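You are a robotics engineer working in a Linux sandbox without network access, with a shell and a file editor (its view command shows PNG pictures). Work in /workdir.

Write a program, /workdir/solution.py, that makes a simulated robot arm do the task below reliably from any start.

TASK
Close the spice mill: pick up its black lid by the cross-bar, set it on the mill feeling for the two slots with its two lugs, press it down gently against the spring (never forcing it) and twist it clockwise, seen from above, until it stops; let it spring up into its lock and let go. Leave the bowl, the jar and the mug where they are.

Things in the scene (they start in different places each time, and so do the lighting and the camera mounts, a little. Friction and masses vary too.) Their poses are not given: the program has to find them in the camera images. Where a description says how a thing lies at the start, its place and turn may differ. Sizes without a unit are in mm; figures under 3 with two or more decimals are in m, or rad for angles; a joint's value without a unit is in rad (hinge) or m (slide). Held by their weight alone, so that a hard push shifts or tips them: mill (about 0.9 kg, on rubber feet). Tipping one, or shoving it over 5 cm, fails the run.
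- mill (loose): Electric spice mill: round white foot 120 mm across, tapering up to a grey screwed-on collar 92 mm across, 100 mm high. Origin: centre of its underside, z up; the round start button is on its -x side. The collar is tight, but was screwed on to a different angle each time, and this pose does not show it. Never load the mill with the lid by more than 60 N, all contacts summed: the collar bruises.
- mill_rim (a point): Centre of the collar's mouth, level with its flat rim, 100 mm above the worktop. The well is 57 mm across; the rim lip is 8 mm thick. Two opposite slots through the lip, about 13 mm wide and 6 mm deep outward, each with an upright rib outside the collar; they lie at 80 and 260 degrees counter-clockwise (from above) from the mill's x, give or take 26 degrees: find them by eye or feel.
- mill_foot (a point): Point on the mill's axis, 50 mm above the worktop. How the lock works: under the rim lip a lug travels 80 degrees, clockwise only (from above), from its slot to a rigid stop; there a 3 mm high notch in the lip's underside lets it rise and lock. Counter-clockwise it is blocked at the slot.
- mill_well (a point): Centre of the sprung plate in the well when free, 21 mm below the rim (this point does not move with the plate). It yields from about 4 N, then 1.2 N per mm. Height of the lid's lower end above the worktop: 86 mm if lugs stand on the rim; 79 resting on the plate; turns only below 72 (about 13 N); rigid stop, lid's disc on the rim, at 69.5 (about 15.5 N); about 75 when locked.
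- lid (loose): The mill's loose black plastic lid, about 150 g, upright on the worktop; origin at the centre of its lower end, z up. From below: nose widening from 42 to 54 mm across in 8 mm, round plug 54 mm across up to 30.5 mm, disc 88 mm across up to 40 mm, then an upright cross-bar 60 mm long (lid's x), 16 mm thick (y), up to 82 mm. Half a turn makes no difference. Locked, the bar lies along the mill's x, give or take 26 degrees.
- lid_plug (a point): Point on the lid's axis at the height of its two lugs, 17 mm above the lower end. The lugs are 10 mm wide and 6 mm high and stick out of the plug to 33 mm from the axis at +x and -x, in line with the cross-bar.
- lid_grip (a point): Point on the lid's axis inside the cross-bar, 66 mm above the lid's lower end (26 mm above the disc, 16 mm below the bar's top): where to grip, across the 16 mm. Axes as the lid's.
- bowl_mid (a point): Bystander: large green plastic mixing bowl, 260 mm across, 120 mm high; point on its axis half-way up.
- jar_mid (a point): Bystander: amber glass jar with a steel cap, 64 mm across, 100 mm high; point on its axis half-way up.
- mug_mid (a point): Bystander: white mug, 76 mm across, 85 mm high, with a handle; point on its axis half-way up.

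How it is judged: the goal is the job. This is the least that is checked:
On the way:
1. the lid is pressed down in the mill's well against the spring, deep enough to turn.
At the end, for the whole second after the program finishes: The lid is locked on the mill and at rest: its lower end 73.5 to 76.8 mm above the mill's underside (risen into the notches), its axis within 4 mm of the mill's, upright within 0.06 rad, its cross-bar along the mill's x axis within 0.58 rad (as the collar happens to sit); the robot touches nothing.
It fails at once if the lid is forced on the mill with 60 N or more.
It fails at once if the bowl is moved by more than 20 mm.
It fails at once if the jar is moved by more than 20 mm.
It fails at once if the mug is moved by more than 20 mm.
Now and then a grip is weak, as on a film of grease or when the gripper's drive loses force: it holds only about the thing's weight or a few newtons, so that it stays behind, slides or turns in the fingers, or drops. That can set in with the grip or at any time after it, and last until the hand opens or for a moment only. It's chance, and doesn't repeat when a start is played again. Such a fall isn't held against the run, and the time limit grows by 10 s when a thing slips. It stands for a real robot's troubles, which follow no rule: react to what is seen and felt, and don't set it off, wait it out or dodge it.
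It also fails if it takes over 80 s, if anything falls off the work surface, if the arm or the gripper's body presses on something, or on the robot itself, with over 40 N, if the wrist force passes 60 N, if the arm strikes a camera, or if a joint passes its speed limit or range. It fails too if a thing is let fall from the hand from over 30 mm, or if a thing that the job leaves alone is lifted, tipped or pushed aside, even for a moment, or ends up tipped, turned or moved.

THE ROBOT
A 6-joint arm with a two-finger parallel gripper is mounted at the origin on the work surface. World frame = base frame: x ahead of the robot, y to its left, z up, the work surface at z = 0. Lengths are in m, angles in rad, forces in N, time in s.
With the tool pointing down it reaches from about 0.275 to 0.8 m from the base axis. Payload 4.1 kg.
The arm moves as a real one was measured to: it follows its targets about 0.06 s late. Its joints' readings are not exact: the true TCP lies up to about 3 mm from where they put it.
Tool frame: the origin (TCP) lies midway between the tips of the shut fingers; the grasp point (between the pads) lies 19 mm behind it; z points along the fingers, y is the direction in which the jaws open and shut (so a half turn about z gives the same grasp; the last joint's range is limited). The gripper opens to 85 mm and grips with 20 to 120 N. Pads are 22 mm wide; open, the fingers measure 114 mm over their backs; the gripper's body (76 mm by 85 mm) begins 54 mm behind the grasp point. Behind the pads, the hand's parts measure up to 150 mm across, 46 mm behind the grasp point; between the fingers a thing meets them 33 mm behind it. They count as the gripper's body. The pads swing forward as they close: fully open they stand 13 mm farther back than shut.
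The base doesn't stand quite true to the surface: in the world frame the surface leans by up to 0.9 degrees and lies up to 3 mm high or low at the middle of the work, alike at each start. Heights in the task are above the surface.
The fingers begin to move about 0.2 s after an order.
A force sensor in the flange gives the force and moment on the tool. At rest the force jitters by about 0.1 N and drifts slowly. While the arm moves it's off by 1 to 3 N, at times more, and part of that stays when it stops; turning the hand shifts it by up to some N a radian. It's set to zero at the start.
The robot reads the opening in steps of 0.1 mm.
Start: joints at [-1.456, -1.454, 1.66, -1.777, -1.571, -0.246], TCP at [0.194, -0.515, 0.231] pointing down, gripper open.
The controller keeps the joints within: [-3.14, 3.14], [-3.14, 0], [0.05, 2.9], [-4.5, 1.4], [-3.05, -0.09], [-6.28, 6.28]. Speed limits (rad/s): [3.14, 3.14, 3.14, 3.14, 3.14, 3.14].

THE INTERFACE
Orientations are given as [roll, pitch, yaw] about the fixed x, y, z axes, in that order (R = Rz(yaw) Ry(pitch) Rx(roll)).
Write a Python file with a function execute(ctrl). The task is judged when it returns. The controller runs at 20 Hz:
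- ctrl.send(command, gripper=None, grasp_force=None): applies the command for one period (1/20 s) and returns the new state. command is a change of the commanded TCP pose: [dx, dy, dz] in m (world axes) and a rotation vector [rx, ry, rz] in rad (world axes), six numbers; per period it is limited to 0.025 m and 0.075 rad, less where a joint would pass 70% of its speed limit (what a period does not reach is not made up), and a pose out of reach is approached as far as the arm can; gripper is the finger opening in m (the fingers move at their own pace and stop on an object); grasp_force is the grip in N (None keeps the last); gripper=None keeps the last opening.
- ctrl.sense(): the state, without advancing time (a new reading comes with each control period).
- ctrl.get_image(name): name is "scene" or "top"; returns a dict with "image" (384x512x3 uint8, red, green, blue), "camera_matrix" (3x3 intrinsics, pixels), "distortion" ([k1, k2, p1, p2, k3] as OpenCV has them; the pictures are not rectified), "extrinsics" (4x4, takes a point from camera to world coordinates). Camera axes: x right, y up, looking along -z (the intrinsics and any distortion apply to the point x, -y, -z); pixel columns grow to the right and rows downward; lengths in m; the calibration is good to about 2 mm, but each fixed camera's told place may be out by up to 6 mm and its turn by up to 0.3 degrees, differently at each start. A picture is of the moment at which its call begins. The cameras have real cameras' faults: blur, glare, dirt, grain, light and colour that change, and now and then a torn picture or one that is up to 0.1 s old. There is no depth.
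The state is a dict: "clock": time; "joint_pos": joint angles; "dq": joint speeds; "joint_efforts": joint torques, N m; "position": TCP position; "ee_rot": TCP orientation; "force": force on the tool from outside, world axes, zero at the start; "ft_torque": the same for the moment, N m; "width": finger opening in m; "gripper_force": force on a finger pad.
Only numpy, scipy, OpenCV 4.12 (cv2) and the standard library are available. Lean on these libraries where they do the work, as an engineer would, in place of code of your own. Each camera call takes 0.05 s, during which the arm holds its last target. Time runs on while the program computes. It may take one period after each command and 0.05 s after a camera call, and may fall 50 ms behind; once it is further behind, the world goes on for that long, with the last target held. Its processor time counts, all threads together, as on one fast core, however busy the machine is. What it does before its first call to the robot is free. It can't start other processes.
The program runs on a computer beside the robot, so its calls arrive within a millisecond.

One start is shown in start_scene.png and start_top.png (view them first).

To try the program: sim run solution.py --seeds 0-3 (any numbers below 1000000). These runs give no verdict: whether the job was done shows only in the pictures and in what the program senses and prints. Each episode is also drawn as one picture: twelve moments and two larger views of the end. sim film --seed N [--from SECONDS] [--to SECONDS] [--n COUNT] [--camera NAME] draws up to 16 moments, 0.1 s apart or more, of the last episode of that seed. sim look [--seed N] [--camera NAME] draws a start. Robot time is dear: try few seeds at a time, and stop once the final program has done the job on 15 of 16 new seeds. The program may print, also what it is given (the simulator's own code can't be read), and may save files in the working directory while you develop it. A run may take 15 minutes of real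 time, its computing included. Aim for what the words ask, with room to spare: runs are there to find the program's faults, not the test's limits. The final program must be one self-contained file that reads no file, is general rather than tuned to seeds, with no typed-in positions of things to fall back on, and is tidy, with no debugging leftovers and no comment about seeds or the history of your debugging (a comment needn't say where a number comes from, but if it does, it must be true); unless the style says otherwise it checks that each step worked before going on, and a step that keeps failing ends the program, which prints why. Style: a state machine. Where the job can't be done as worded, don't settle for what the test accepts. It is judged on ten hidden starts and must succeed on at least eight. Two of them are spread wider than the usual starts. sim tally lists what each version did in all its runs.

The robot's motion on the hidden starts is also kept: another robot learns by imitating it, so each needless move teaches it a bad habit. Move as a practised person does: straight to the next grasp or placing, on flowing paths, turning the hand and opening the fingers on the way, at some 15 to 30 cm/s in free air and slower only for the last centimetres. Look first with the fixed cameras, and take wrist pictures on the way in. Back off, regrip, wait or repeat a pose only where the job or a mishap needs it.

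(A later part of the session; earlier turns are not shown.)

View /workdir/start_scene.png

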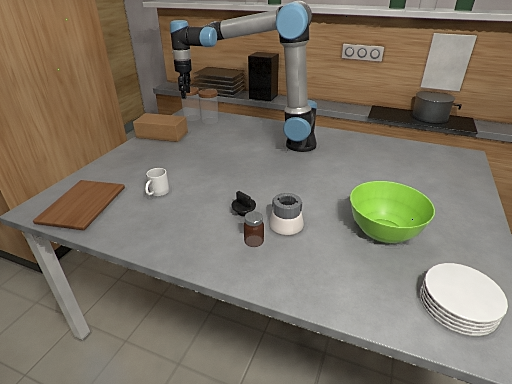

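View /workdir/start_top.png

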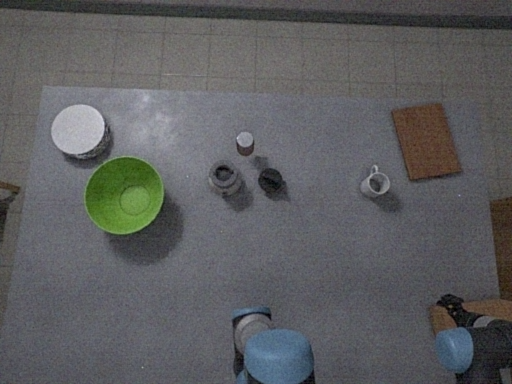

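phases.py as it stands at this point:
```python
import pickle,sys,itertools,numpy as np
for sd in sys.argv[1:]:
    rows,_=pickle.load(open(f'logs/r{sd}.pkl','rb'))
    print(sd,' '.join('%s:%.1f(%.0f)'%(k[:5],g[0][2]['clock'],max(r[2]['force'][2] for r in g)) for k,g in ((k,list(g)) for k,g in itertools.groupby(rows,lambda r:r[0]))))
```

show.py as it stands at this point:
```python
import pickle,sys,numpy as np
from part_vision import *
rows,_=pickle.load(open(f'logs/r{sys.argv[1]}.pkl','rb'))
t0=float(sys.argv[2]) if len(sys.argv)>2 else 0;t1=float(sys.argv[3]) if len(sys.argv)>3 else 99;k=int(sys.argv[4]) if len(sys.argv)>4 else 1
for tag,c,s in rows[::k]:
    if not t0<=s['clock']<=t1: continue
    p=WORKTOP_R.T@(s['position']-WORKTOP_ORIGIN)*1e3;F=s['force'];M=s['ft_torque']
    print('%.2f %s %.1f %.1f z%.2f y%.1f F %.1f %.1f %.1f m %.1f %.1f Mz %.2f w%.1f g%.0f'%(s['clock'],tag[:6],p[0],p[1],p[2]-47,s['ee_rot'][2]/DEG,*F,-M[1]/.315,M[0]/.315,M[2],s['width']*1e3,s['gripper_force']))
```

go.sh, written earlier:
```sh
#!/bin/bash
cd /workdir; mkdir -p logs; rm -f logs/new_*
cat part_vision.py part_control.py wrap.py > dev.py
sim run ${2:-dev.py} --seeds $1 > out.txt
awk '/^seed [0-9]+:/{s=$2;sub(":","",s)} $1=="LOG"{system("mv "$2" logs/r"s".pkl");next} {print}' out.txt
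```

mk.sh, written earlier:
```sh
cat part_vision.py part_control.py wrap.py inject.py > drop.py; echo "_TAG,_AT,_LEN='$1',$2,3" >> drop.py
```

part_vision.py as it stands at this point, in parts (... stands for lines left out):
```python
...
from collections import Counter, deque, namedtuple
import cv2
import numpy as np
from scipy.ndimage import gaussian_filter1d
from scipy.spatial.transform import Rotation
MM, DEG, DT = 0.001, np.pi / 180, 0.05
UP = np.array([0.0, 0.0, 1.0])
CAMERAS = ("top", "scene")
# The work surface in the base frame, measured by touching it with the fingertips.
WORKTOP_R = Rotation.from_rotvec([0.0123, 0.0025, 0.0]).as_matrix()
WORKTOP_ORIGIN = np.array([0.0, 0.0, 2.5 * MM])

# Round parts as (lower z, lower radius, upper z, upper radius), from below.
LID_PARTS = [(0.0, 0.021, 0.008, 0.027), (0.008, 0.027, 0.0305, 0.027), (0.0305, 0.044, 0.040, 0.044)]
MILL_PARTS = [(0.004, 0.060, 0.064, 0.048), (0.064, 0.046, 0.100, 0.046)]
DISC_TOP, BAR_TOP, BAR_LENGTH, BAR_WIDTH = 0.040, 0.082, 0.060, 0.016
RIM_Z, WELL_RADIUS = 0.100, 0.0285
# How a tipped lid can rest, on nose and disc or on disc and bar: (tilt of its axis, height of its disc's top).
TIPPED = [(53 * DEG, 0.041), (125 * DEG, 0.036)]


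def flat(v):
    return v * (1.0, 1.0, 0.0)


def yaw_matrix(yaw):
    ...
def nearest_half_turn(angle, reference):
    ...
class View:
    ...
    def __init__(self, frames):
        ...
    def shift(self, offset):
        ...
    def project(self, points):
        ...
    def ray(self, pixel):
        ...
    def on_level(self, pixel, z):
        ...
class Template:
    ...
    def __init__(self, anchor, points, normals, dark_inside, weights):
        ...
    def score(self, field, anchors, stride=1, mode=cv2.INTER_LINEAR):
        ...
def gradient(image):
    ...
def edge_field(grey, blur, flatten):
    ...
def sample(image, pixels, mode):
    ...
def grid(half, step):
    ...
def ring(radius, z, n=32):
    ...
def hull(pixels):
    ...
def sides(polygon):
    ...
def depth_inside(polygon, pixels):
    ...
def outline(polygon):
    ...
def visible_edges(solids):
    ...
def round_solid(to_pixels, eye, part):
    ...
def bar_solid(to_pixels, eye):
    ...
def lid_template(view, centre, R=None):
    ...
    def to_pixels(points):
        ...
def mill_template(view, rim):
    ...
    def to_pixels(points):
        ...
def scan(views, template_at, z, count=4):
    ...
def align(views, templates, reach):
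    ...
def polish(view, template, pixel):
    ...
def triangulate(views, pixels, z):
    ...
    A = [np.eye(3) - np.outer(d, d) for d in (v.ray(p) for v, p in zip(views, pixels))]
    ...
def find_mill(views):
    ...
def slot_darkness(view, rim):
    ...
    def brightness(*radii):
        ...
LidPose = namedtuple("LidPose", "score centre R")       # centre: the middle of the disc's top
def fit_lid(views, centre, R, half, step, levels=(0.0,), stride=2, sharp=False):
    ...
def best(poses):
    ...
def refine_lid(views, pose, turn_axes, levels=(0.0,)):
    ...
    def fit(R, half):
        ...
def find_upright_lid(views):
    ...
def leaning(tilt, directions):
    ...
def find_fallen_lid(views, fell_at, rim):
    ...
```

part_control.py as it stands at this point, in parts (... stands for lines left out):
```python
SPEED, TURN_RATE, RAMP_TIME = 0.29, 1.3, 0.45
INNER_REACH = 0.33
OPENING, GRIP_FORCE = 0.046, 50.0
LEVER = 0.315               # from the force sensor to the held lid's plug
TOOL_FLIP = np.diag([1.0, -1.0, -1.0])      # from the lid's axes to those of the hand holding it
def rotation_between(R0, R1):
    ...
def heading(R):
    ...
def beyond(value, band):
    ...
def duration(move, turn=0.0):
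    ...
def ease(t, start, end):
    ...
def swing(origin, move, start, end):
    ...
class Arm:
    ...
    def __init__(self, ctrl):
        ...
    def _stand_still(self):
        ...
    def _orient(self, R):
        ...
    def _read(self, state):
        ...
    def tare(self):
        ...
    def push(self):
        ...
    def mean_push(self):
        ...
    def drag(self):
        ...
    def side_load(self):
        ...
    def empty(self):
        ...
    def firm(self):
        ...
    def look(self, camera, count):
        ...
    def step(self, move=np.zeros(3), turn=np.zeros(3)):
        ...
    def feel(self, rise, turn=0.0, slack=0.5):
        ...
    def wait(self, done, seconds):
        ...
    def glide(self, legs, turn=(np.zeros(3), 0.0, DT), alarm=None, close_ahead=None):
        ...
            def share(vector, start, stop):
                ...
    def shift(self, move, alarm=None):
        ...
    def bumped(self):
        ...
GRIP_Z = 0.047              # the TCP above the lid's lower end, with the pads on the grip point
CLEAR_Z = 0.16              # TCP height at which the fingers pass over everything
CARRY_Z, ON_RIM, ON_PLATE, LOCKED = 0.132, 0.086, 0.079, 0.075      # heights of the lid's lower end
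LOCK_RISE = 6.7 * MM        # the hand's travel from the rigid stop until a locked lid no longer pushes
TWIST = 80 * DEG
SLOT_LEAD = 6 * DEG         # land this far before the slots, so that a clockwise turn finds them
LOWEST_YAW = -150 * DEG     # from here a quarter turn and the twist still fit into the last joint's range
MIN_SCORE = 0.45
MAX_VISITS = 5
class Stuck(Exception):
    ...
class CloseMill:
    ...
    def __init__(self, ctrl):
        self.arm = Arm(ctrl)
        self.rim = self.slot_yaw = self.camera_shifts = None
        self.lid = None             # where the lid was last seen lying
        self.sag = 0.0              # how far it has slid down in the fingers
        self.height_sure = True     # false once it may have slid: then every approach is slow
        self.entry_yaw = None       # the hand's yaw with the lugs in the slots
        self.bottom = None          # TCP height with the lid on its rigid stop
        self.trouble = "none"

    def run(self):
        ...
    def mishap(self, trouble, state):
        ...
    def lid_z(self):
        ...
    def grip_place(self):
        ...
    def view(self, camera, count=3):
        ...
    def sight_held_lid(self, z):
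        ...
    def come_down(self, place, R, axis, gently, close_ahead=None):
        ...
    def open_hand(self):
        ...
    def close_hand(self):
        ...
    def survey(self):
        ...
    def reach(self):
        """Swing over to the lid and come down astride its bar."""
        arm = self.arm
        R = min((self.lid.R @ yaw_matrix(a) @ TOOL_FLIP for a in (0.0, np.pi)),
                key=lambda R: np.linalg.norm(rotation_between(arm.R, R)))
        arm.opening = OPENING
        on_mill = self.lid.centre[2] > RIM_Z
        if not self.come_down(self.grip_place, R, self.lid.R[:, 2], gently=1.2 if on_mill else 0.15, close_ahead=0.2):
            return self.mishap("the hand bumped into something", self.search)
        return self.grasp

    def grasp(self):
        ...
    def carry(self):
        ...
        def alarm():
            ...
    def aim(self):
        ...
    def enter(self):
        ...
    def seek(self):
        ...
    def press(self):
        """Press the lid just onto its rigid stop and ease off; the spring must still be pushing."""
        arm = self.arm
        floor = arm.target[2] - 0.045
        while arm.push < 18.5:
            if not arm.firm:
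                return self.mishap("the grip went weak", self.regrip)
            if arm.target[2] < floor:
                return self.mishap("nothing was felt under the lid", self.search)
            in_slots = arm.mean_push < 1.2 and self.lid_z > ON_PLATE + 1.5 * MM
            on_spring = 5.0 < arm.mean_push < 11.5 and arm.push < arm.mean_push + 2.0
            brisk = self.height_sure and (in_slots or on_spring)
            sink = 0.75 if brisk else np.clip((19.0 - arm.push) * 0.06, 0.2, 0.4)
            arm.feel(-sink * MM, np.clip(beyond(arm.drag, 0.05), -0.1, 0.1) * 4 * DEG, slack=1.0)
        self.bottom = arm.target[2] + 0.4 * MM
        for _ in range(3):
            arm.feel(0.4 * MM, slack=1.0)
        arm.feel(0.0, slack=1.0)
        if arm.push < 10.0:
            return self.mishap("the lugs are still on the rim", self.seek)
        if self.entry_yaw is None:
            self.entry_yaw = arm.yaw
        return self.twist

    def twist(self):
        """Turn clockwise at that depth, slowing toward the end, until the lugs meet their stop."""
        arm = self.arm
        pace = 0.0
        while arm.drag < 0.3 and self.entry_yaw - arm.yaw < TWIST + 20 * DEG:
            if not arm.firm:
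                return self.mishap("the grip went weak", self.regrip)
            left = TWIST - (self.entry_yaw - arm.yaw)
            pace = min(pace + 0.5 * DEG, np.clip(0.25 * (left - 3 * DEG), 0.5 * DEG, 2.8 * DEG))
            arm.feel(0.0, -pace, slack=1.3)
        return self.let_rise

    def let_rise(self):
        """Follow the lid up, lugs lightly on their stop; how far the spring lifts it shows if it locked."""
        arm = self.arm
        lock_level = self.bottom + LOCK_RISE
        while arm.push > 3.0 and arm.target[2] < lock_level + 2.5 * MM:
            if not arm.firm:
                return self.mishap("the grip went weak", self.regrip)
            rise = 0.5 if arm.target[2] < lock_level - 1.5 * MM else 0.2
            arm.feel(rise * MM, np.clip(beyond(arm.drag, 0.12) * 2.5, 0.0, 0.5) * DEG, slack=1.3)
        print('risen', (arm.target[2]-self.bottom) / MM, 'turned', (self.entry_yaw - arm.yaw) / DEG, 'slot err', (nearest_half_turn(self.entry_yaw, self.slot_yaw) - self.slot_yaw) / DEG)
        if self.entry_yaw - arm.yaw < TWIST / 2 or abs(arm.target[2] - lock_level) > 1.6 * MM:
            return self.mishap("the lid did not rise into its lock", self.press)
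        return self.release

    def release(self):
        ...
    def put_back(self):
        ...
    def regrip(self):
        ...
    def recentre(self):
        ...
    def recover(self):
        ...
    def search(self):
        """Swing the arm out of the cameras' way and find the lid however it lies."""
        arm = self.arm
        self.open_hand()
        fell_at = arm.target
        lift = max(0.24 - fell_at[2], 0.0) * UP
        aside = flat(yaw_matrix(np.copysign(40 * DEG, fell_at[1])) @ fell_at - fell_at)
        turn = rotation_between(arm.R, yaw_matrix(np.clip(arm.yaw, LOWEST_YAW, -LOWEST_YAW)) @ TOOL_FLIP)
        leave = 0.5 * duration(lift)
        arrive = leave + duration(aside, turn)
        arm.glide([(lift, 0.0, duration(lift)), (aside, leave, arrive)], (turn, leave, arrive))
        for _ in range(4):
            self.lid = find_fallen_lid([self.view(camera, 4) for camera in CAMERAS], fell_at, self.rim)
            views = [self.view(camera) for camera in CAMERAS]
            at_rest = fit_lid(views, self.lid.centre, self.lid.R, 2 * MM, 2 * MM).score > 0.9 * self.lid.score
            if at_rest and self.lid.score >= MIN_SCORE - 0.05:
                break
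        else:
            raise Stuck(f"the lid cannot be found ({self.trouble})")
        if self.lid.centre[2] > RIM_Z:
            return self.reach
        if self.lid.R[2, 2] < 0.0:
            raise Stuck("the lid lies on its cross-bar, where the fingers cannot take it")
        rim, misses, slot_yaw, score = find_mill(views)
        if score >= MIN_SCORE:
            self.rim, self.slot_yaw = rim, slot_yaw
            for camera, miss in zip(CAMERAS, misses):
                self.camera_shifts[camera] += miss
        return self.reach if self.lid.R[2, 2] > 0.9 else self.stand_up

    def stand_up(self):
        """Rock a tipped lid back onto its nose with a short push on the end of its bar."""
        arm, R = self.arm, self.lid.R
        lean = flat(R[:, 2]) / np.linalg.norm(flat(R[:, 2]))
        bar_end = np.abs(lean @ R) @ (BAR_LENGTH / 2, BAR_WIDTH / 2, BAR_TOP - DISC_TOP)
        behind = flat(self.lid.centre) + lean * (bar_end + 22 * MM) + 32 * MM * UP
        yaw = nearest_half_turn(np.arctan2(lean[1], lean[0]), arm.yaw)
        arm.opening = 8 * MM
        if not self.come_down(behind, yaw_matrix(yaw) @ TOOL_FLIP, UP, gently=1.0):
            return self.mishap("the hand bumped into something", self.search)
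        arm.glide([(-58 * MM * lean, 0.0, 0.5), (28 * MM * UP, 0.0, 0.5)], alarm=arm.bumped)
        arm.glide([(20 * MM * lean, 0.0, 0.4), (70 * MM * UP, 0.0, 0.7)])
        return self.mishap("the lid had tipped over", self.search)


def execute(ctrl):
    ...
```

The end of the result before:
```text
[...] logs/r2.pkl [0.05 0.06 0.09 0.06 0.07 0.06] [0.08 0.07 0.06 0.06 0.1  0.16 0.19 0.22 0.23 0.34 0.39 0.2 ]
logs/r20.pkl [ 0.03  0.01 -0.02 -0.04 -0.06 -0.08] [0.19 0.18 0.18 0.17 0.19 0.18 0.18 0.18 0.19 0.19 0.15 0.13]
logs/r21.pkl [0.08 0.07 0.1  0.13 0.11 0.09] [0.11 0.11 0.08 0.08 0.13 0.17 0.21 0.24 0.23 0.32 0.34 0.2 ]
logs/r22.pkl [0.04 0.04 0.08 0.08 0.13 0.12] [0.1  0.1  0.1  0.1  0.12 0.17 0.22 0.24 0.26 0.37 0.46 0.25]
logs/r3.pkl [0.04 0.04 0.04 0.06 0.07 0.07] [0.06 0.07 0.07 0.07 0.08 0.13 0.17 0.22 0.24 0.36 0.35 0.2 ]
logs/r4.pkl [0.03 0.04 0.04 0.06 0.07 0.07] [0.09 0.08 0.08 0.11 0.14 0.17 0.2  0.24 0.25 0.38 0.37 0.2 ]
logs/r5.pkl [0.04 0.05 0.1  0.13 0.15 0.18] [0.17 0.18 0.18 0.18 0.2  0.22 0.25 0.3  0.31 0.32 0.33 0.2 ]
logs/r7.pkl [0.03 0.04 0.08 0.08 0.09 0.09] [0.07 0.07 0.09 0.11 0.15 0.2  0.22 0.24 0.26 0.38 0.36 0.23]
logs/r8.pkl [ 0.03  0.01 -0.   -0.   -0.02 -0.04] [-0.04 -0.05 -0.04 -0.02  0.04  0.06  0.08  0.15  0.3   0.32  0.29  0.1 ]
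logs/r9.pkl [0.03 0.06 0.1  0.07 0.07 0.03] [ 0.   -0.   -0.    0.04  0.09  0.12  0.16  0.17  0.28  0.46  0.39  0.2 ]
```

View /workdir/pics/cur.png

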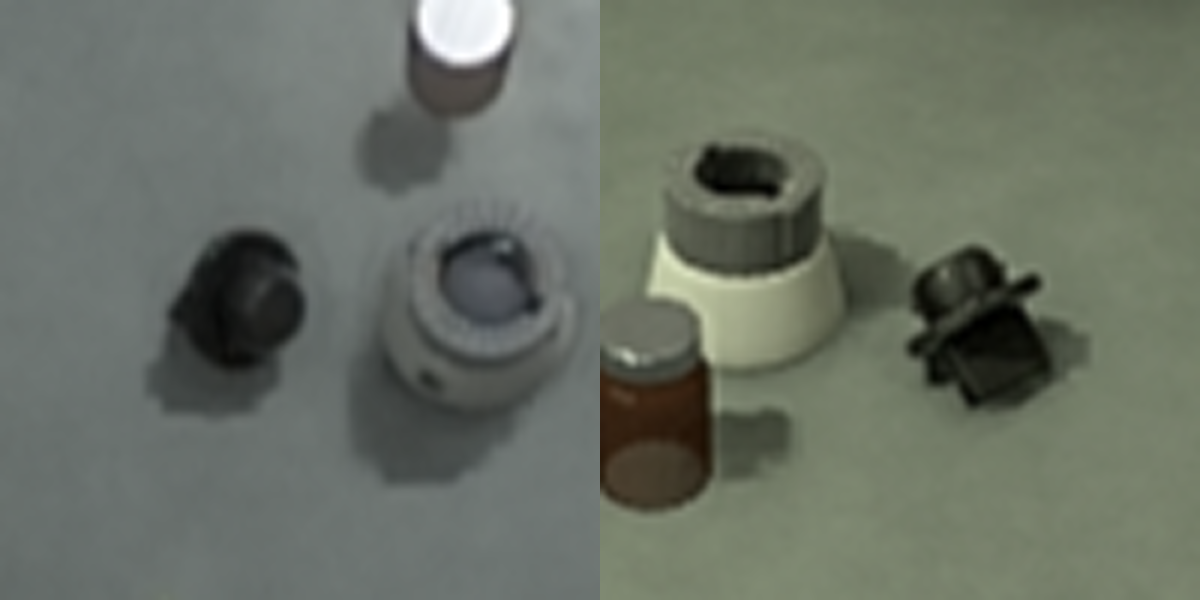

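```bash
cd /workdir; python3 - <<'E'
s=open('part_vision.py').read()
s=s.replace("(125 * DEG, 0.036)","(130 * DEG, 0.0335)")
open('part_vision.py','w').write(s)
s=open('part_control.py').read()
def rep(a,b):
    global s
    assert a in s,a
    s=s.replace(a,b)
a=s.index('        pace = 0.0\n        while arm.drag');b=s.index('        return self.let_rise')
s=s[:a]+'''        stop_yaw = min(self.entry_yaw - TWIST, arm.yaw)
        pace, self.free_drag = 0.0, arm.drag
        # The mill itself turns on its feet at about 0.3 N m, so the stop must be noticed before that.
        while arm.drag < self.free_drag + 0.2 and arm.yaw > stop_yaw - 5 * DEG:
            if not arm.firm:
                return self.mishap("the grip went weak", self.regrip)
            left = arm.yaw - stop_yaw
            if left > 6 * DEG:
                self.free_drag += 0.3 * (arm.drag - self.free_drag)
            pace = min(pace + 0.5 * DEG, np.clip(0.25 * (left - 2 * DEG), 0.5 * DEG, 2.8 * DEG))
            arm.feel(0.0, -pace, slack=1.3)
'''+s[b:]
rep("np.clip(beyond(arm.drag, 0.12) * 2.5, 0.0, 0.5) * DEG","np.clip((arm.drag - self.free_drag - 0.08) * 2.5, 0.0, 0.5) * DEG")
rep('''        self.trouble = "none"
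''','''        self.free_drag = 0.0        # the moment read while the lid turns freely: friction and sensor drift
        self.trouble = "none"
''')
rep('''            arm.feel(-sink * MM, np.clip(beyond(arm.drag, 0.05), -0.1, 0.1) * 4 * DEG, slack=1.0)''',
'''            slot_wall = np.clip(beyond(arm.drag, 0.05), -0.1, 0.1) if self.entry_yaw is None else 0.0
            arm.feel(-sink * MM, slot_wall * 4 * DEG, slack=1.0)''')
rep('''        on_mill = self.lid.centre[2] > RIM_Z
        if not self.come_down(self.grip_place, R, self.lid.R[:, 2], gently=1.2 if on_mill else 0.15, close_ahead=0.2):''',
'''        gently = 0.15 if self.height_sure else 0.8
        if not self.come_down(self.grip_place, R, self.lid.R[:, 2], gently, close_ahead=0.2):''')
rep('''        if self.lid.R[2, 2] < 0.0:
            raise Stuck("the lid lies on its cross-bar, where the fingers cannot take it")
''','')
a=s.index('        """Rock a tipped');b=s.index('        yaw = nearest_half_turn(np.arctan2(lean')
s=s[:a]+'''        """Rock a tipped lid toward its nose with a short, rising push from the side of its bar."""
        arm, R = self.arm, self.lid.R
        lean = flat(R[:, 2]) / np.linalg.norm(flat(R[:, 2]))
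        if R[2, 2] > 0.0:       # on nose and disc: push the end of the bar
            edge = np.abs(lean @ R) @ (BAR_LENGTH / 2, BAR_WIDTH / 2, BAR_TOP - DISC_TOP)
            tip_z, stroke = 32 * MM, 58 * MM
        else:                   # on disc and bar: push the raised edge of the disc
            edge = -R[2, 2] * DISC_RADIUS
            tip_z, stroke = 54 * MM, 72 * MM
        behind = flat(self.lid.centre) + lean * (edge + 22 * MM) + tip_z * UP
'''+s[b:]
rep("(-58 * MM * lean, 0.0, 0.5), (28 * MM * UP, 0.0, 0.5)","(-stroke * lean, 0.0, 0.55), (28 * MM * UP, 0.0, 0.55)")
open('part_control.py','w').write(s)
s=open('part_vision.py').read()
rep("DISC_TOP, BAR_TOP, BAR_LENGTH, BAR_WIDTH = 0.040, 0.082, 0.060, 0.016","DISC_TOP, DISC_RADIUS = 0.040, 0.044\nBAR_TOP, BAR_LENGTH, BAR_WIDTH = 0.082, 0.060, 0.016")
open('part_vision.py','w').write(s)
E
cat > inject2.py <<'E'

# test harness only: a low grip force, until the hand next opens, once in each of several states
_send=_Log.send
def _weak(s,cmd,gripper=None,grasp_force=None):
    s.cnt=getattr(s,'cnt',{}); s.cnt[s.tag]=s.cnt.get(s.tag,0)+1
    if s.cnt[s.tag]=={'carry':22,'press':18,'twist':16,'let_rise':8}.get(s.tag): s.weak=True
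    if gripper: s.weak=False
    return _send(s,cmd,gripper,20.0 if getattr(s,'weak',0) else grasp_force)
_Log.send=_weak
E
cat part_vision.py part_control.py wrap.py inject2.py > weak.py; ./go.sh 20 weak.py; python3 phases.py 20
bash mk.sh carry 19; ./go.sh 23 drop.py; bash mk.sh aim 1;  ./go.sh 24-26 drop.py; python3 phases.py 23 24 25 26
```

```text
seed 20: ran (22.84 s, 0.24 s of it while the program computed)
  peaks (forces smoothed over 0.04 s; joint_speed as a share of its limit): {'wrist_N': 17.65, 'joint_speed': 0.31}
  printed:
    survey [ 0.4343 -0.2346  0.1   ] [0.4595 0.2485 0.04  ] 0.7630516 0.7355246
    the lid is not safely held; next: put_back
    the lid is not safely held; next: put_back
    sight [ 0.0462 -1.1712 -0.    ] -0.246024701031672 0.50562745
    risen 6.500000000000034 turned 83.88726371335777 slot err 4.165220947766429
    final 0.5440368
    The lid is locked on the mill.
seed 20 drawn, picture: /workdir/pics/film_44_20.png
1 run
20 reach:0.7(2) grasp:4.6(1) carry:4.8(1) put_b:5.2(2) grasp:6.3(2) carry:6.7(1) put_b:7.1(2) grasp:8.2(1) carry:8.6(2) aim:11.3(-0) enter:12.0(5) seek:13.0(7) press:15.6(18) twist:17.2(14) let_r:19.7(11) relea:20.5(1)
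seed 23: ran (53.16 s, 3.91 s of it while the program computed)
  peaks (forces smoothed over 0.04 s; joint_speed as a share of its limit): {'wrist_N': 17.81, 'joint_speed': 0.49}
  printed:
    survey [ 0.6074 -0.0332  0.1   ] [0.6271 0.1116 0.04  ] 0.66032827 0.6968509
    the lid slipped out of the fingers; next: recover
    [(0.49, array([0.6114, 0.1161, 0.04  ]), array([0., 0., 1.])), (0.57, array([0.6035, 0.1062, 0.041 ]), array([-0.3934, -0.665 ,  0.6349])), (0.66, array([0.607 , 0.1117, 0.0335]), array([ 0.3806,  0.6721, -0.6352])), (0.41, array([ 0.5884, -0.0357,  0.1185]), array([-0.6226, -0.0868,  0.7777]))]
    the lid had tipped over; next: search
    [(0.61, array([0.5772, 0.0516, 0.04  ]), array([0., 0., 1.])), (0.74, array([0.5785, 0.0579, 0.041 ]), array([0.3449, 0.7389, 0.5789])), (0.61, array([0.5735, 0.0489, 0.0335]), array([-0.2362, -0.7166, -0.6563]))]
    the lid had tipped over; next: search
    [(0.63, array([0.5735, 0.0512, 0.04  ]), array([0., 0., 1.])), (0.7, array([0.5753, 0.057 , 0.041 ]), array([0.3443, 0.7281, 0.5927])), (0.62, array([0.5688, 0.049 , 0.0335]), array([-0.322 , -0.6641, -0.6747]))]
    the lid had tipped over; next: search
    [(0.65, array([0.5408, 0.0242, 0.04  ]), array([0., 0., 1.])), (0.57, array([0.5409, 0.0249, 0.041 ]), array([-0.8431, -0.2187,  0.4912])), (0.49, array([0.5454, 0.0259, 0.0335]), array([ 0.8697,  0.3111, -0.3832]))]
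    sight [-5.4517  0.6765 -0.    ] -2.606892123528127 0.6220794
    risen 6.700000000000039 turned 80.07315019431843 slot err -0.22933016116147462
    final 0.65751487
    The lid is locked on the mill.
seed 23 drawn, picture: /workdir/pics/film_45_23.png
1 run
seed 24: ran (10.17 s, 0.17 s of it while the program computed)
  peaks (forces smoothed over 0.04 s; joint_speed as a share of its limit): {'wrist_N': 55.05, 'joint_speed': 0.27}
  printed:
    survey [ 0.5886 -0.2165  0.1   ] [0.5661 0.0487 0.04  ] 0.7547128 0.79118264
    sight [-3.683   1.4693  0.    ] -1.1549195117041438 0.5536731
    the lid slipped out of the fingers; next: recover
    Stopped: the fingers do not open
seed 25: ran (15.22 s, 0.17 s of it while the program computed)
  peaks (forces smoothed over 0.04 s; joint_speed as a share of its limit): {'wrist_N': 17.71, 'joint_speed': 0.31}
  printed:
    survey [0.4696 0.0252 0.1   ] [ 0.5015 -0.2892  0.04  ] 0.6637444 0.7089357
    sight [-2.5657  4.8628  0.    ] -0.4262126232094581 0.63577616
    the lid stopped above the slots; next: recentre
    sight [42.3457 15.1247  0.    ] 24.526416420649944 0.5033252
    the grip went weak; next: regrip
    risen 6.500000000000034 turned 80.23720363810344 slot err 1.8397899905206714
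    final 0.60017604
    The lid is locked on the mill.
seed 26: ran (10.12 s, 0.17 s of it while the program computed)
  peaks (forces smoothed over 0.04 s; joint_speed as a share of its limit): {'wrist_N': 56.48, 'joint_speed': 0.23}
  printed:
    survey [ 0.4977 -0.1564  0.1   ] [0.5738 0.0638 0.04  ] 0.7772702 0.75367546
    sight [-3.7412 -0.7818  0.    ] -1.8189721163647312 0.54403037
    the lid slipped out of the fingers; next: recover
    Stopped: the fingers do not open
seed 24 drawn, picture: /workdir/pics/film_48_24.png
seed 25 drawn, picture: /workdir/pics/film_48_25.png
seed 26 drawn, picture: /workdir/pics/film_48_26.png
3 run
23 reach:0.6(2) grasp:4.3(2) carry:4.6(2) recov:6.2(1) searc:6.6(2) stand:10.4(2) searc:15.6(1) stand:19.8(4) searc:24.4(2) stand:28.7(4) searc:33.4(3) reach:37.7(1) grasp:41.0(1) carry:41.2(1) aim:43.0(-0) enter:43.7(5) seek:45.3(3) press:46.0(19) twist:47.8(14) let_r:50.0(11) relea:50.8(2)
24 reach:0.6(2) grasp:4.1(3) carry:4.3(1) aim:6.2(44) enter:6.8(59) recov:6.9(49)
25 reach:0.6(3) grasp:3.1(2) carry:3.3(1) aim:5.4(9) enter:6.1(10) regri:6.7(6) seek:7.9(3) press:8.3(18) twist:10.0(15) let_r:12.1(11) relea:12.9(2)
26 reach:0.6(1) grasp:4.1(0) carry:4.4(0) aim:6.2(46) enter:6.7(66) recov:6.9(30)
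```

```bash
cd /workdir; python3 show.py 24 6.1 7.5; python3 show.py 25 5.3 8.2; python3 show.py 20 11.9 15.8 2;python3 show.py 20 19 20.6 2; python3 show.py 20 4.6 8.8 3
```

```text
6.12 carry 588.4 -216.0 z131.69 y-83.1 F -0.7 -0.9 -1.7 m 0.0 -0.4 Mz 0.01 w15.4 g49
6.17 carry 588.5 -216.6 z131.70 y-83.0 F -0.2 -0.1 -1.9 m 0.0 -0.2 Mz 0.00 w15.4 g49
6.22 aim 588.5 -216.6 z131.73 y-83.0 F -0.4 0.1 -1.8 m -0.0 -0.1 Mz 0.01 w15.4 g49
6.42 aim 588.6 -216.5 z131.87 y-83.0 F -0.5 -0.1 -0.0 m -0.0 -0.1 Mz 0.01 w21.3 g0
6.47 aim 588.7 -216.5 z131.77 y-83.0 F -0.7 0.2 0.5 m -0.0 -0.0 Mz 0.01 w28.6 g0
6.52 aim 589.0 -216.6 z131.00 y-83.0 F -0.6 0.2 1.1 m -0.1 -0.0 Mz 0.01 w30.0 g0
6.57 aim 589.7 -216.9 z129.07 y-83.0 F 0.3 0.7 0.9 m -0.0 0.0 Mz 0.01 w30.0 g0
6.62 aim 590.4 -217.2 z125.73 y-83.0 F 0.6 0.1 1.2 m -0.0 -0.0 Mz 0.02 w30.0 g0
6.67 aim 591.3 -217.5 z121.33 y-83.0 F -0.3 1.1 0.9 m 0.0 -0.0 Mz 0.01 w30.0 g0
6.72 aim 592.6 -218.0 z117.21 y-83.0 F 5.1 5.8 43.8 m 6.4 4.8 Mz 0.07 w24.2 g22
6.77 enter 595.2 -218.3 z116.66 y-83.0 F 11.4 8.8 58.6 m 12.3 7.4 Mz 0.10 w16.8 g29
6.82 enter 596.3 -218.3 z117.20 y-82.9 F 11.1 3.7 53.9 m 11.8 3.0 Mz 0.03 w9.3 g27
6.87 enter 596.6 -218.4 z117.77 y-83.0 F 8.6 -1.0 50.9 m 8.8 -0.8 Mz 0.00 w1.8 g25
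6.92 recove 596.8 -218.4 z117.95 y-83.0 F 7.6 -0.4 48.1 m 7.5 -0.5 Mz -0.01 w0.1 g24
6.97 recove 596.8 -218.4 z117.95 y-83.0 F 7.4 -0.4 48.6 m 7.5 -0.3 Mz 0.00 w0.0 g24
7.02 recove 596.8 -218.4 z117.95 y-83.0 F 7.1 -0.3 48.7 m 7.5 -0.2 Mz -0.00 w0.0 g24
7.07 recove 596.8 -218.4 z117.96 y-83.0 F 7.3 -0.1 48.8 m 7.5 -0.2 Mz 0.00 w0.0 g24
7.12 recove 596.7 -218.2 z117.79 y-83.0 F 7.4 2.8 44.3 m 8.0 2.3 Mz 0.02 w5.9 g22
7.17 recove 596.6 -217.9 z117.33 y-83.0 F 6.2 3.8 40.0 m 6.7 3.2 Mz 0.04 w13.3 g20
7.22 recove 595.8 -217.9 z116.86 y-83.0 F -8.8 3.0 45.3 m -5.3 2.5 Mz 0.03 w20.8 g23
7.27 recove 595.3 -218.1 z116.72 y-83.0 F -11.8 1.2 45.7 m -7.1 1.1 Mz 0.03 w28.3 g23
7.32 recove 595.2 -218.3 z116.69 y-83.0 F -10.9 0.9 43.1 m -6.2 0.6 Mz 0.03 w35.8 g22
7.37 recove 595.1 -218.3 z116.51 y-83.0 F -9.8 0.2 38.5 m -5.2 0.1 Mz 0.02 w43.3 g19
7.42 recove 595.1 -218.3 z116.31 y-83.0 F -9.6 0.6 39.3 m -4.8 0.1 Mz 0.02 w46.0 g20
7.47 recove 595.1 -218.3 z116.29 y-83.0 F -9.4 0.6 39.2 m -4.8 0.2 Mz 0.03 w46.0 g20
5.33 carry 469.6 24.2 z131.92 y52.7 F 0.5 0.9 -1.7 m -0.1 0.4 Mz 0.00 w15.4 g49
5.38 carry 469.5 25.1 z131.91 y52.9 F 0.9 0.5 -1.7 m -0.1 0.1 Mz 0.00 w15.4 g49
5.42 aim 469.5 25.4 z131.89 y53.0 F 0.3 0.4 -1.4 m -0.0 -0.0 Mz 0.00 w15.4 g49
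5.62 aim 469.6 25.2 z131.91 y53.0 F 0.0 0.2 0.3 m -0.0 -0.1 Mz -0.00 w21.3 g0
5.67 aim 469.7 25.1 z131.77 y53.0 F 0.3 0.3 0.9 m -0.0 -0.0 Mz 0.01 w28.6 g0
5.72 aim 470.0 24.7 z130.96 y53.0 F 0.5 -0.0 1.7 m -0.0 0.0 Mz -0.00 w30.0 g0
5.78 aim 470.4 24.0 z128.87 y53.0 F 0.2 0.7 1.7 m -0.0 -0.0 Mz 0.01 w30.0 g0
5.83 aim 471.0 22.9 z125.61 y53.0 F -0.5 0.3 1.7 m 0.0 -0.1 Mz 0.01 w30.0 g0
5.88 aim 471.5 21.8 z121.24 y53.0 F -0.4 0.7 1.5 m 0.1 -0.2 Mz 0.01 w30.0 g0
5.92 aim 471.9 21.0 z116.31 y53.0 F -0.2 0.9 0.3 m 0.1 -0.2 Mz 0.00 w24.1 g0
5.97 aim 472.1 20.5 z111.63 y53.0 F 0.2 0.4 1.3 m -0.4 0.1 Mz -0.01 w16.7 g0
6.03 aim 472.1 20.4 z108.06 y53.0 F -2.2 2.0 7.0 m -2.0 1.0 Mz -0.02 w13.4 g49
6.08 aim 472.2 20.4 z105.90 y53.0 F -3.1 2.2 9.1 m -2.5 1.2 Mz -0.02 w13.4 g49
6.12 enter 472.3 20.4 z104.97 y53.0 F -2.9 1.8 10.3 m -2.6 1.1 Mz -0.02 w13.4 g49
6.17 enter 472.1 20.5 z105.06 y53.0 F -2.2 1.5 10.0 m -2.5 0.8 Mz -0.02 w13.4 g49
6.22 enter 471.9 20.6 z105.47 y53.0 F -2.1 1.5 10.3 m -2.1 0.7 Mz -0.02 w13.4 g49
6.28 enter 471.7 20.7 z105.93 y53.0 F -1.5 1.1 9.5 m -1.7 0.7 Mz -0.02 w13.4 g49
6.33 enter 471.6 20.8 z106.35 y53.0 F -1.4 1.5 8.9 m -1.2 0.6 Mz -0.02 w13.4 g49
6.38 enter 471.4 20.8 z106.75 y53.0 F -0.6 0.7 8.0 m -0.8 0.5 Mz -0.02 w13.4 g49
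6.42 enter 471.3 20.9 z107.14 y53.0 F -0.4 0.7 7.4 m -0.5 0.5 Mz -0.03 w13.4 g49
6.47 enter 471.3 20.9 z107.53 y53.0 F -0.3 0.4 7.3 m -0.2 0.4 Mz -0.03 w13.4 g49
6.53 enter 471.3 20.9 z107.92 y53.0 F 0.1 -0.1 6.3 m -0.2 0.4 Mz -0.03 w13.4 g49
6.72 regrip 471.3 20.9 z108.33 y53.0 F 0.3 0.3 6.0 m 0.1 0.3 Mz -0.03 w13.4 g49
6.78 regrip 471.3 20.9 z108.33 y53.0 F 0.2 0.5 6.0 m 0.1 0.3 Mz -0.03 w13.4 g49
6.83 regrip 471.3 20.9 z108.33 y53.0 F 0.1 0.1 6.1 m 0.1 0.3 Mz -0.03 w13.4 g49
6.88 regrip 471.3 20.9 z108.33 y53.0 F 0.3 0.4 6.1 m 0.1 0.3 Mz -0.03 w13.4 g49
6.92 regrip 471.1 20.9 z108.20 y53.0 F 0.2 -0.1 0.3 m -0.0 -0.1 Mz 0.00 w19.4 g0
6.97 regrip 471.0 21.0 z107.96 y53.0 F 0.2 0.7 0.4 m -0.0 -0.1 Mz 0.00 w26.7 g0
7.03 regrip 470.9 21.0 z107.85 y53.0 F 0.3 0.2 0.5 m -0.0 -0.1 Mz 0.01 w34.2 g0
7.08 regrip 471.0 20.9 z107.39 y53.0 F 0.2 0.4 1.2 m -0.0 -0.2 Mz 0.01 w41.6 g0
7.12 regrip 471.1 20.9 z105.47 y53.0 F 0.2 0.3 1.6 m 0.0 -0.1 Mz 0.00 w45.9 g0
7.17 regrip 471.2 20.9 z101.51 y53.0 F 1.1 0.2 1.3 m 0.0 -0.1 Mz 0.01 w46.0 g0
7.22 regrip 471.1 20.9 z95.95 y53.0 F 2.1 -0.4 1.6 m -0.0 -0.1 Mz 0.00 w46.0 g0
7.28 regrip 470.9 21.0 z90.24 y53.0 F -0.2 0.4 0.0 m -0.0 -0.1 Mz 0.01 w46.0 g0
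7.33 regrip 470.7 21.0 z85.98 y53.0 F 1.3 0.7 0.1 m -0.0 -0.1 Mz 0.01 w46.0 g0
7.38 regrip 470.8 21.0 z83.99 y53.0 F -0.3 -0.0 -0.4 m 0.1 -0.1 Mz 0.00 w46.0 g0
7.42 regrip 470.8 21.0 z83.40 y53.0 F 0.0 -0.1 0.6 m 0.0 -0.1 Mz 0.01 w46.0 g0
7.47 regrip 470.9 21.0 z83.40 y53.0 F -0.0 0.3 0.8 m 0.1 -0.1 Mz 0.00 w46.0 g0
7.53 regrip 470.9 21.0 z83.47 y53.0 F -0.0 0.3 0.8 m 0.0 -0.1 Mz 0.00 w46.0 g0
7.58 regrip 470.9 21.0 z83.51 y53.0 F 0.0 0.3 0.9 m 0.1 -0.1 Mz 0.00 w46.0 g0
7.62 regrip 470.9 21.0 z83.53 y53.0 F 0.3 0.1 0.6 m 0.0 -0.1 Mz 0.01 w40.1 g0
7.67 regrip 470.9 21.0 z83.52 y53.0 F 0.0 0.4 0.4 m 0.1 -0.1 Mz 0.00 w32.7 g0
7.72 regrip 470.9 21.0 z83.52 y53.0 F 0.1 0.5 0.7 m 0.0 -0.1 Mz 0.00 w25.3 g0
7.78 regrip 470.9 21.0 z83.53 y53.0 F 0.3 0.4 0.6 m 0.1 -0.1 Mz 0.01 w17.7 g0
7.83 regrip 471.0 20.9 z83.63 y53.0 F 0.3 0.0 2.3 m -0.1 -0.3 Mz -0.09 w15.4 g49
7.88 seek 471.0 20.9 z83.64 y52.9 F 0.3 -0.2 2.3 m 0.1 -0.3 Mz -0.05 w15.4 g49
7.92 seek 471.0 20.9 z83.66 y52.4 F 0.2 -0.2 2.3 m 0.0 -0.2 Mz 0.01 w15.4 g48
7.97 seek 471.0 20.9 z83.66 y51.9 F 0.4 0.1 1.4 m -0.0 -0.1 Mz 0.01 w15.4 g48
8.03 seek 471.0 20.9 z83.66 y51.3 F 0.4 0.3 2.5 m -0.1 -0.1 Mz 0.01 w15.4 g48
8.07 seek 471.0 20.9 z83.66 y50.7 F 0.8 0.5 2.2 m -0.1 -0.1 Mz 0.02 w15.4 g48
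8.12 seek 471.0 20.9 z83.67 y50.1 F 0.7 0.4 1.8 m -0.0 -0.1 Mz 0.02 w15.4 g48
8.18 seek 471.0 20.9 z83.66 y49.5 F 0.5 0.5 1.9 m -0.1 -0.1 Mz 0.02 w15.4 g48
11.94 aim 434.0 -233.3 z105.37 y-83.0 F 0.9 0.9 -2.2 m 0.0 -0.0 Mz -0.02 w15.4 g49
12.04 enter 434.1 -233.4 z103.79 y-83.0 F 1.1 0.1 -0.7 m 0.0 -0.0 Mz -0.01 w15.4 g49
12.14 enter 434.2 -233.4 z101.97 y-83.0 F 1.6 0.2 -1.4 m 0.0 -0.1 Mz -0.00 w15.4 g49
12.24 enter 434.2 -233.4 z99.75 y-83.0 F 1.0 0.4 -0.9 m -0.0 -0.1 Mz -0.01 w15.4 g49
12.34 enter 434.2 -233.4 z97.55 y-83.0 F 1.1 -0.2 -1.1 m 0.0 -0.0 Mz -0.01 w15.4 g49
12.44 enter 434.1 -233.4 z95.34 y-83.0 F 0.4 0.8 -1.0 m -0.0 -0.0 Mz -0.02 w15.4 g49
12.54 enter 434.1 -233.4 z93.14 y-83.0 F 0.9 0.4 -1.5 m 0.0 -0.0 Mz -0.02 w15.4 g49
12.64 enter 434.2 -233.4 z90.96 y-83.0 F 1.6 0.5 -1.2 m 0.5 0.2 Mz -0.01 w15.4 g49
12.74 enter 434.2 -233.4 z88.78 y-83.0 F 1.6 0.4 -1.3 m 0.6 0.2 Mz -0.01 w15.4 g49
12.84 enter 434.2 -233.3 z87.12 y-83.0 F 2.2 0.7 -1.2 m 0.6 0.2 Mz -0.01 w15.4 g49
12.94 enter 434.3 -233.4 z86.36 y-83.0 F 0.5 0.8 4.6 m -0.7 1.0 Mz 0.00 w15.4 g50
13.04 seek 434.3 -233.5 z86.27 y-83.6 F 1.0 0.8 4.0 m -0.7 0.4 Mz 0.02 w15.4 g50
13.14 seek 434.2 -233.3 z86.50 y-84.7 F 1.0 0.5 1.2 m 0.4 0.0 Mz 0.00 w15.4 g49
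13.24 seek 434.1 -233.3 z86.42 y-85.9 F 1.8 0.2 1.9 m 0.2 0.1 Mz 0.01 w15.4 g49
13.34 seek 434.1 -233.3 z86.27 y-87.1 F 1.3 0.5 1.1 m 0.3 0.1 Mz -0.01 w15.4 g49
13.44 seek 434.1 -233.2 z86.07 y-88.3 F 2.7 0.2 0.8 m 0.6 0.2 Mz -0.01 w15.4 g49
13.54 seek 434.2 -233.2 z85.85 y-89.5 F 2.3 0.9 1.9 m 0.7 -0.1 Mz -0.00 w15.4 g49
13.64 seek 434.3 -233.3 z85.83 y-90.7 F 2.1 0.4 3.4 m 0.7 -0.2 Mz -0.00 w15.4 g50
13.74 seek 434.4 -233.4 z86.01 y-91.9 F 3.4 -0.1 3.6 m 1.0 -0.4 Mz 0.01 w15.4 g50
13.84 seek 434.5 -233.4 z86.19 y-93.1 F 2.8 0.7 3.6 m 0.6 -0.5 Mz -0.00 w15.4 g50
13.94 seek 434.6 -233.5 z86.39 y-94.3 F 2.2 0.2 3.5 m 0.5 -0.4 Mz 0.00 w15.4 g50
14.04 seek 434.6 -233.5 z86.49 y-95.5 F 3.0 0.1 2.4 m 0.5 -0.3 Mz -0.01 w15.4 g50
14.14 seek 434.5 -233.5 z86.52 y-96.7 F 3.2 0.5 2.8 m 0.4 -0.1 Mz -0.01 w15.4 g50
14.24 seek 434.5 -233.5 z86.55 y-97.9 F 2.1 0.2 3.0 m 0.3 -0.1 Mz -0.02 w15.4 g50
14.34 seek 434.5 -233.4 z86.59 y-99.1 F 3.5 0.7 2.7 m 0.3 -0.1 Mz -0.03 w15.4 g50
14.44 seek 434.5 -233.4 z86.61 y-100.3 F 3.3 0.4 2.8 m 0.3 -0.0 Mz -0.03 w15.4 g50
14.54 seek 434.5 -233.4 z86.61 y-100.2 F 3.0 0.1 1.5 m -0.0 0.0 Mz -0.06 w15.4 g50
14.64 seek 434.5 -233.4 z86.58 y-98.7 F 2.2 -0.0 2.8 m -0.2 0.1 Mz -0.05 w15.4 g50
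14.74 seek 434.5 -233.4 z86.58 y-97.1 F 2.7 0.4 3.0 m -0.2 -0.0 Mz -0.04 w15.4 g50
14.84 seek 434.4 -233.4 z86.58 y-95.5 F 1.7 0.7 2.1 m -0.2 -0.0 Mz -0.04 w15.4 g49
14.94 seek 434.4 -233.4 z86.52 y-93.9 F 2.0 0.2 1.4 m -0.2 -0.1 Mz -0.03 w15.4 g49
15.04 seek 434.4 -233.4 z86.42 y-92.3 F 2.5 0.6 2.3 m -0.3 -0.0 Mz -0.04 w15.4 g49
15.14 seek 434.4 -233.4 z86.31 y-90.7 F 1.5 -0.2 1.5 m -0.3 -0.1 Mz -0.03 w15.4 g49
15.24 seek 434.4 -233.3 z86.14 y-89.1 F 1.7 -0.1 0.1 m -0.0 -0.1 Mz -0.02 w15.4 g49
15.34 seek 434.4 -233.3 z85.84 y-87.5 F 3.3 0.7 -0.3 m 1.7 0.2 Mz -0.07 w15.4 g49
15.44 seek 434.8 -233.2 z85.46 y-85.9 F 4.2 0.8 -0.4 m 2.4 0.3 Mz -0.10 w15.4 g49
15.54 seek 435.1 -233.2 z85.04 y-84.3 F 1.0 0.7 -0.5 m 0.2 -0.0 Mz -0.17 w15.4 g49
15.64 press 435.2 -233.2 z84.17 y-83.8 F 1.5 0.3 -0.3 m -0.1 -0.1 Mz -0.16 w15.4 g49
15.74 press 435.1 -233.2 z82.64 y-84.5 F 1.5 -0.1 -0.0 m 0.1 -0.0 Mz -0.08 w15.4 g49
19.04 twist 434.8 -233.0 z70.84 y-162.7 F 6.7 -3.9 13.3 m -0.2 0.1 Mz -0.11 w15.4 g51
19.14 twist 434.8 -233.0 z70.84 y-163.7 F 7.0 -4.2 13.4 m -0.2 0.2 Mz -0.12 w15.4 g51
19.24 twist 434.8 -233.0 z70.84 y-164.7 F 7.1 -4.3 12.4 m -0.2 0.1 Mz -0.12 w15.4 g51
19.34 twist 434.8 -233.0 z70.84 y-165.7 F 6.3 -4.7 13.4 m -0.2 0.1 Mz -0.12 w15.4 g51
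19.44 twist 434.8 -233.0 z70.84 y-166.7 F 6.1 -4.5 13.3 m -0.2 0.1 Mz -0.12 w15.4 g51
19.54 twist 434.8 -233.0 z70.83 y-167.7 F 6.1 -5.0 13.9 m -0.2 0.4 Mz -0.10 w15.4 g51
19.64 twist 434.8 -232.8 z70.81 y-168.7 F 6.5 -3.2 13.3 m -0.3 1.6 Mz 0.02 w15.4 g51
19.74 let_ri 434.8 -232.7 z70.86 y-169.5 F 7.4 -4.3 11.0 m 0.3 0.6 Mz 0.17 w15.4 g51
19.84 let_ri 434.8 -232.7 z71.62 y-168.9 F 7.0 -4.0 11.2 m 0.3 0.7 Mz -0.07 w15.4 g51
19.94 let_ri 434.8 -232.7 z72.60 y-168.7 F 7.4 -4.2 10.6 m 0.5 0.5 Mz -0.10 w15.4 g51
20.04 let_ri 434.7 -232.7 z73.56 y-168.7 F 7.7 -4.5 9.1 m 0.8 0.1 Mz -0.10 w15.4 g51
20.14 let_ri 434.7 -232.7 z74.50 y-168.7 F 7.3 -4.8 7.6 m 1.2 -0.2 Mz -0.09 w15.4 g50
20.24 let_ri 434.7 -232.7 z75.19 y-168.7 F 7.6 -4.5 6.9 m 1.3 -0.4 Mz -0.09 w15.4 g50
20.34 let_ri 434.7 -232.7 z75.56 y-168.7 F 8.0 -4.9 6.4 m 1.5 -0.6 Mz -0.09 w15.4 g50
20.44 let_ri 434.7 -232.6 z75.72 y-168.7 F 8.8 -6.4 0.6 m 2.4 -1.7 Mz -0.09 w15.4 g49
20.54 releas 434.7 -232.6 z75.75 y-168.7 F 8.8 -6.4 -0.1 m 2.4 -1.8 Mz -0.11 w15.4 g49
4.74 grasp 459.5 248.5 z0.01 y-51.0 F -1.6 0.0 0.1 m 0.1 0.2 Mz -0.00 w17.7 g0
4.89 carry 459.4 248.5 z0.23 y-51.0 F -1.3 -0.3 -1.9 m -0.1 -0.1 Mz 0.00 w15.4 g49
5.04 carry 459.1 248.3 z7.91 y-51.0 F -1.5 -0.6 -2.7 m -0.1 -0.1 Mz -0.00 w15.7 g24
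5.19 carry 459.6 248.5 z24.17 y-51.0 F -1.8 -0.7 0.2 m -0.0 -0.1 Mz 0.01 w15.7 g20
5.34 put_ba 459.5 248.5 z21.19 y-51.0 F -1.5 -1.0 -0.3 m -0.1 -0.1 Mz -0.01 w15.7 g20
5.49 put_ba 459.4 248.5 z11.92 y-51.0 F -2.2 -0.4 -0.9 m -0.1 -0.1 Mz -0.01 w15.7 g20
5.64 put_ba 459.4 248.5 z3.33 y-51.0 F -1.4 -0.4 -0.8 m -0.1 -0.1 Mz -0.00 w15.7 g20
5.79 put_ba 459.4 248.5 z0.41 y-51.0 F -2.8 -0.9 1.8 m -0.5 -0.4 Mz 0.00 w15.7 g21
5.94 put_ba 459.5 248.5 z0.37 y-51.0 F -2.5 -0.9 0.5 m -0.3 -0.3 Mz 0.00 w15.7 g20
6.09 put_ba 459.5 248.5 z0.35 y-51.0 F -2.1 -0.7 0.0 m -0.1 -0.1 Mz -0.01 w36.5 g0
6.24 put_ba 459.5 248.5 z0.07 y-51.0 F -1.7 -0.4 0.4 m -0.1 -0.1 Mz -0.01 w46.0 g0
6.39 grasp 459.5 248.5 z-0.01 y-51.0 F -1.9 -0.7 0.6 m -0.1 -0.1 Mz -0.00 w46.0 g0
6.54 grasp 459.5 248.5 z-0.00 y-51.0 F -2.0 -0.6 0.4 m -0.1 -0.1 Mz -0.00 w32.7 g0
6.69 grasp 459.6 248.5 z0.11 y-51.0 F -1.4 -0.1 1.8 m 0.1 -0.1 Mz -0.00 w15.4 g50
6.84 carry 459.3 248.4 z1.08 y-51.0 F -1.8 -0.3 -2.2 m -0.1 -0.1 Mz -0.01 w15.4 g49
6.99 carry 459.2 248.4 z14.26 y-51.0 F -2.0 -0.6 0.2 m -0.1 -0.1 Mz -0.00 w15.7 g20
7.14 put_ba 459.8 248.6 z25.96 y-51.0 F -1.3 -0.6 1.1 m 0.0 -0.0 Mz -0.00 w15.7 g19
7.29 put_ba 459.4 248.5 z18.01 y-51.0 F -1.4 0.5 -1.5 m -0.1 -0.1 Mz -0.01 w15.7 g17
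7.44 put_ba 459.5 248.5 z9.05 y-51.0 F -1.1 -0.5 1.6 m -0.5 -0.4 Mz 0.00 w15.7 g14
7.59 put_ba 459.5 248.5 z1.79 y-51.0 F -0.7 -0.5 1.0 m 0.4 0.3 Mz 0.01 w15.7 g19
7.74 put_ba 459.5 248.5 z0.42 y-51.0 F -1.8 -0.3 2.0 m -0.2 -0.1 Mz -0.01 w15.7 g20
7.89 put_ba 459.5 248.5 z0.38 y-51.0 F -1.5 -0.1 0.5 m -0.1 -0.1 Mz 0.00 w21.7 g0
8.04 put_ba 459.5 248.5 z0.31 y-51.0 F -1.5 -0.1 0.6 m -0.1 -0.1 Mz -0.00 w43.9 g0
8.19 grasp 459.5 248.5 z0.00 y-51.0 F -1.3 -0.1 0.5 m -0.1 -0.1 Mz -0.01 w46.0 g0
8.34 grasp 459.5 248.5 z-0.00 y-51.0 F -1.4 -0.2 0.5 m -0.1 -0.1 Mz -0.01 w46.0 g0
8.49 grasp 459.5 248.5 z0.00 y-51.0 F -1.3 0.1 0.4 m -0.0 -0.1 Mz -0.01 w25.3 g0
8.64 carry 459.6 248.5 z0.11 y-51.0 F -1.1 0.0 0.5 m 0.2 0.0 Mz -0.01 w15.4 g49
8.79 carry 459.2 248.4 z3.45 y-51.0 F -2.4 -0.7 -3.0 m -0.1 -0.1 Mz 0.01 w15.4 g49
```

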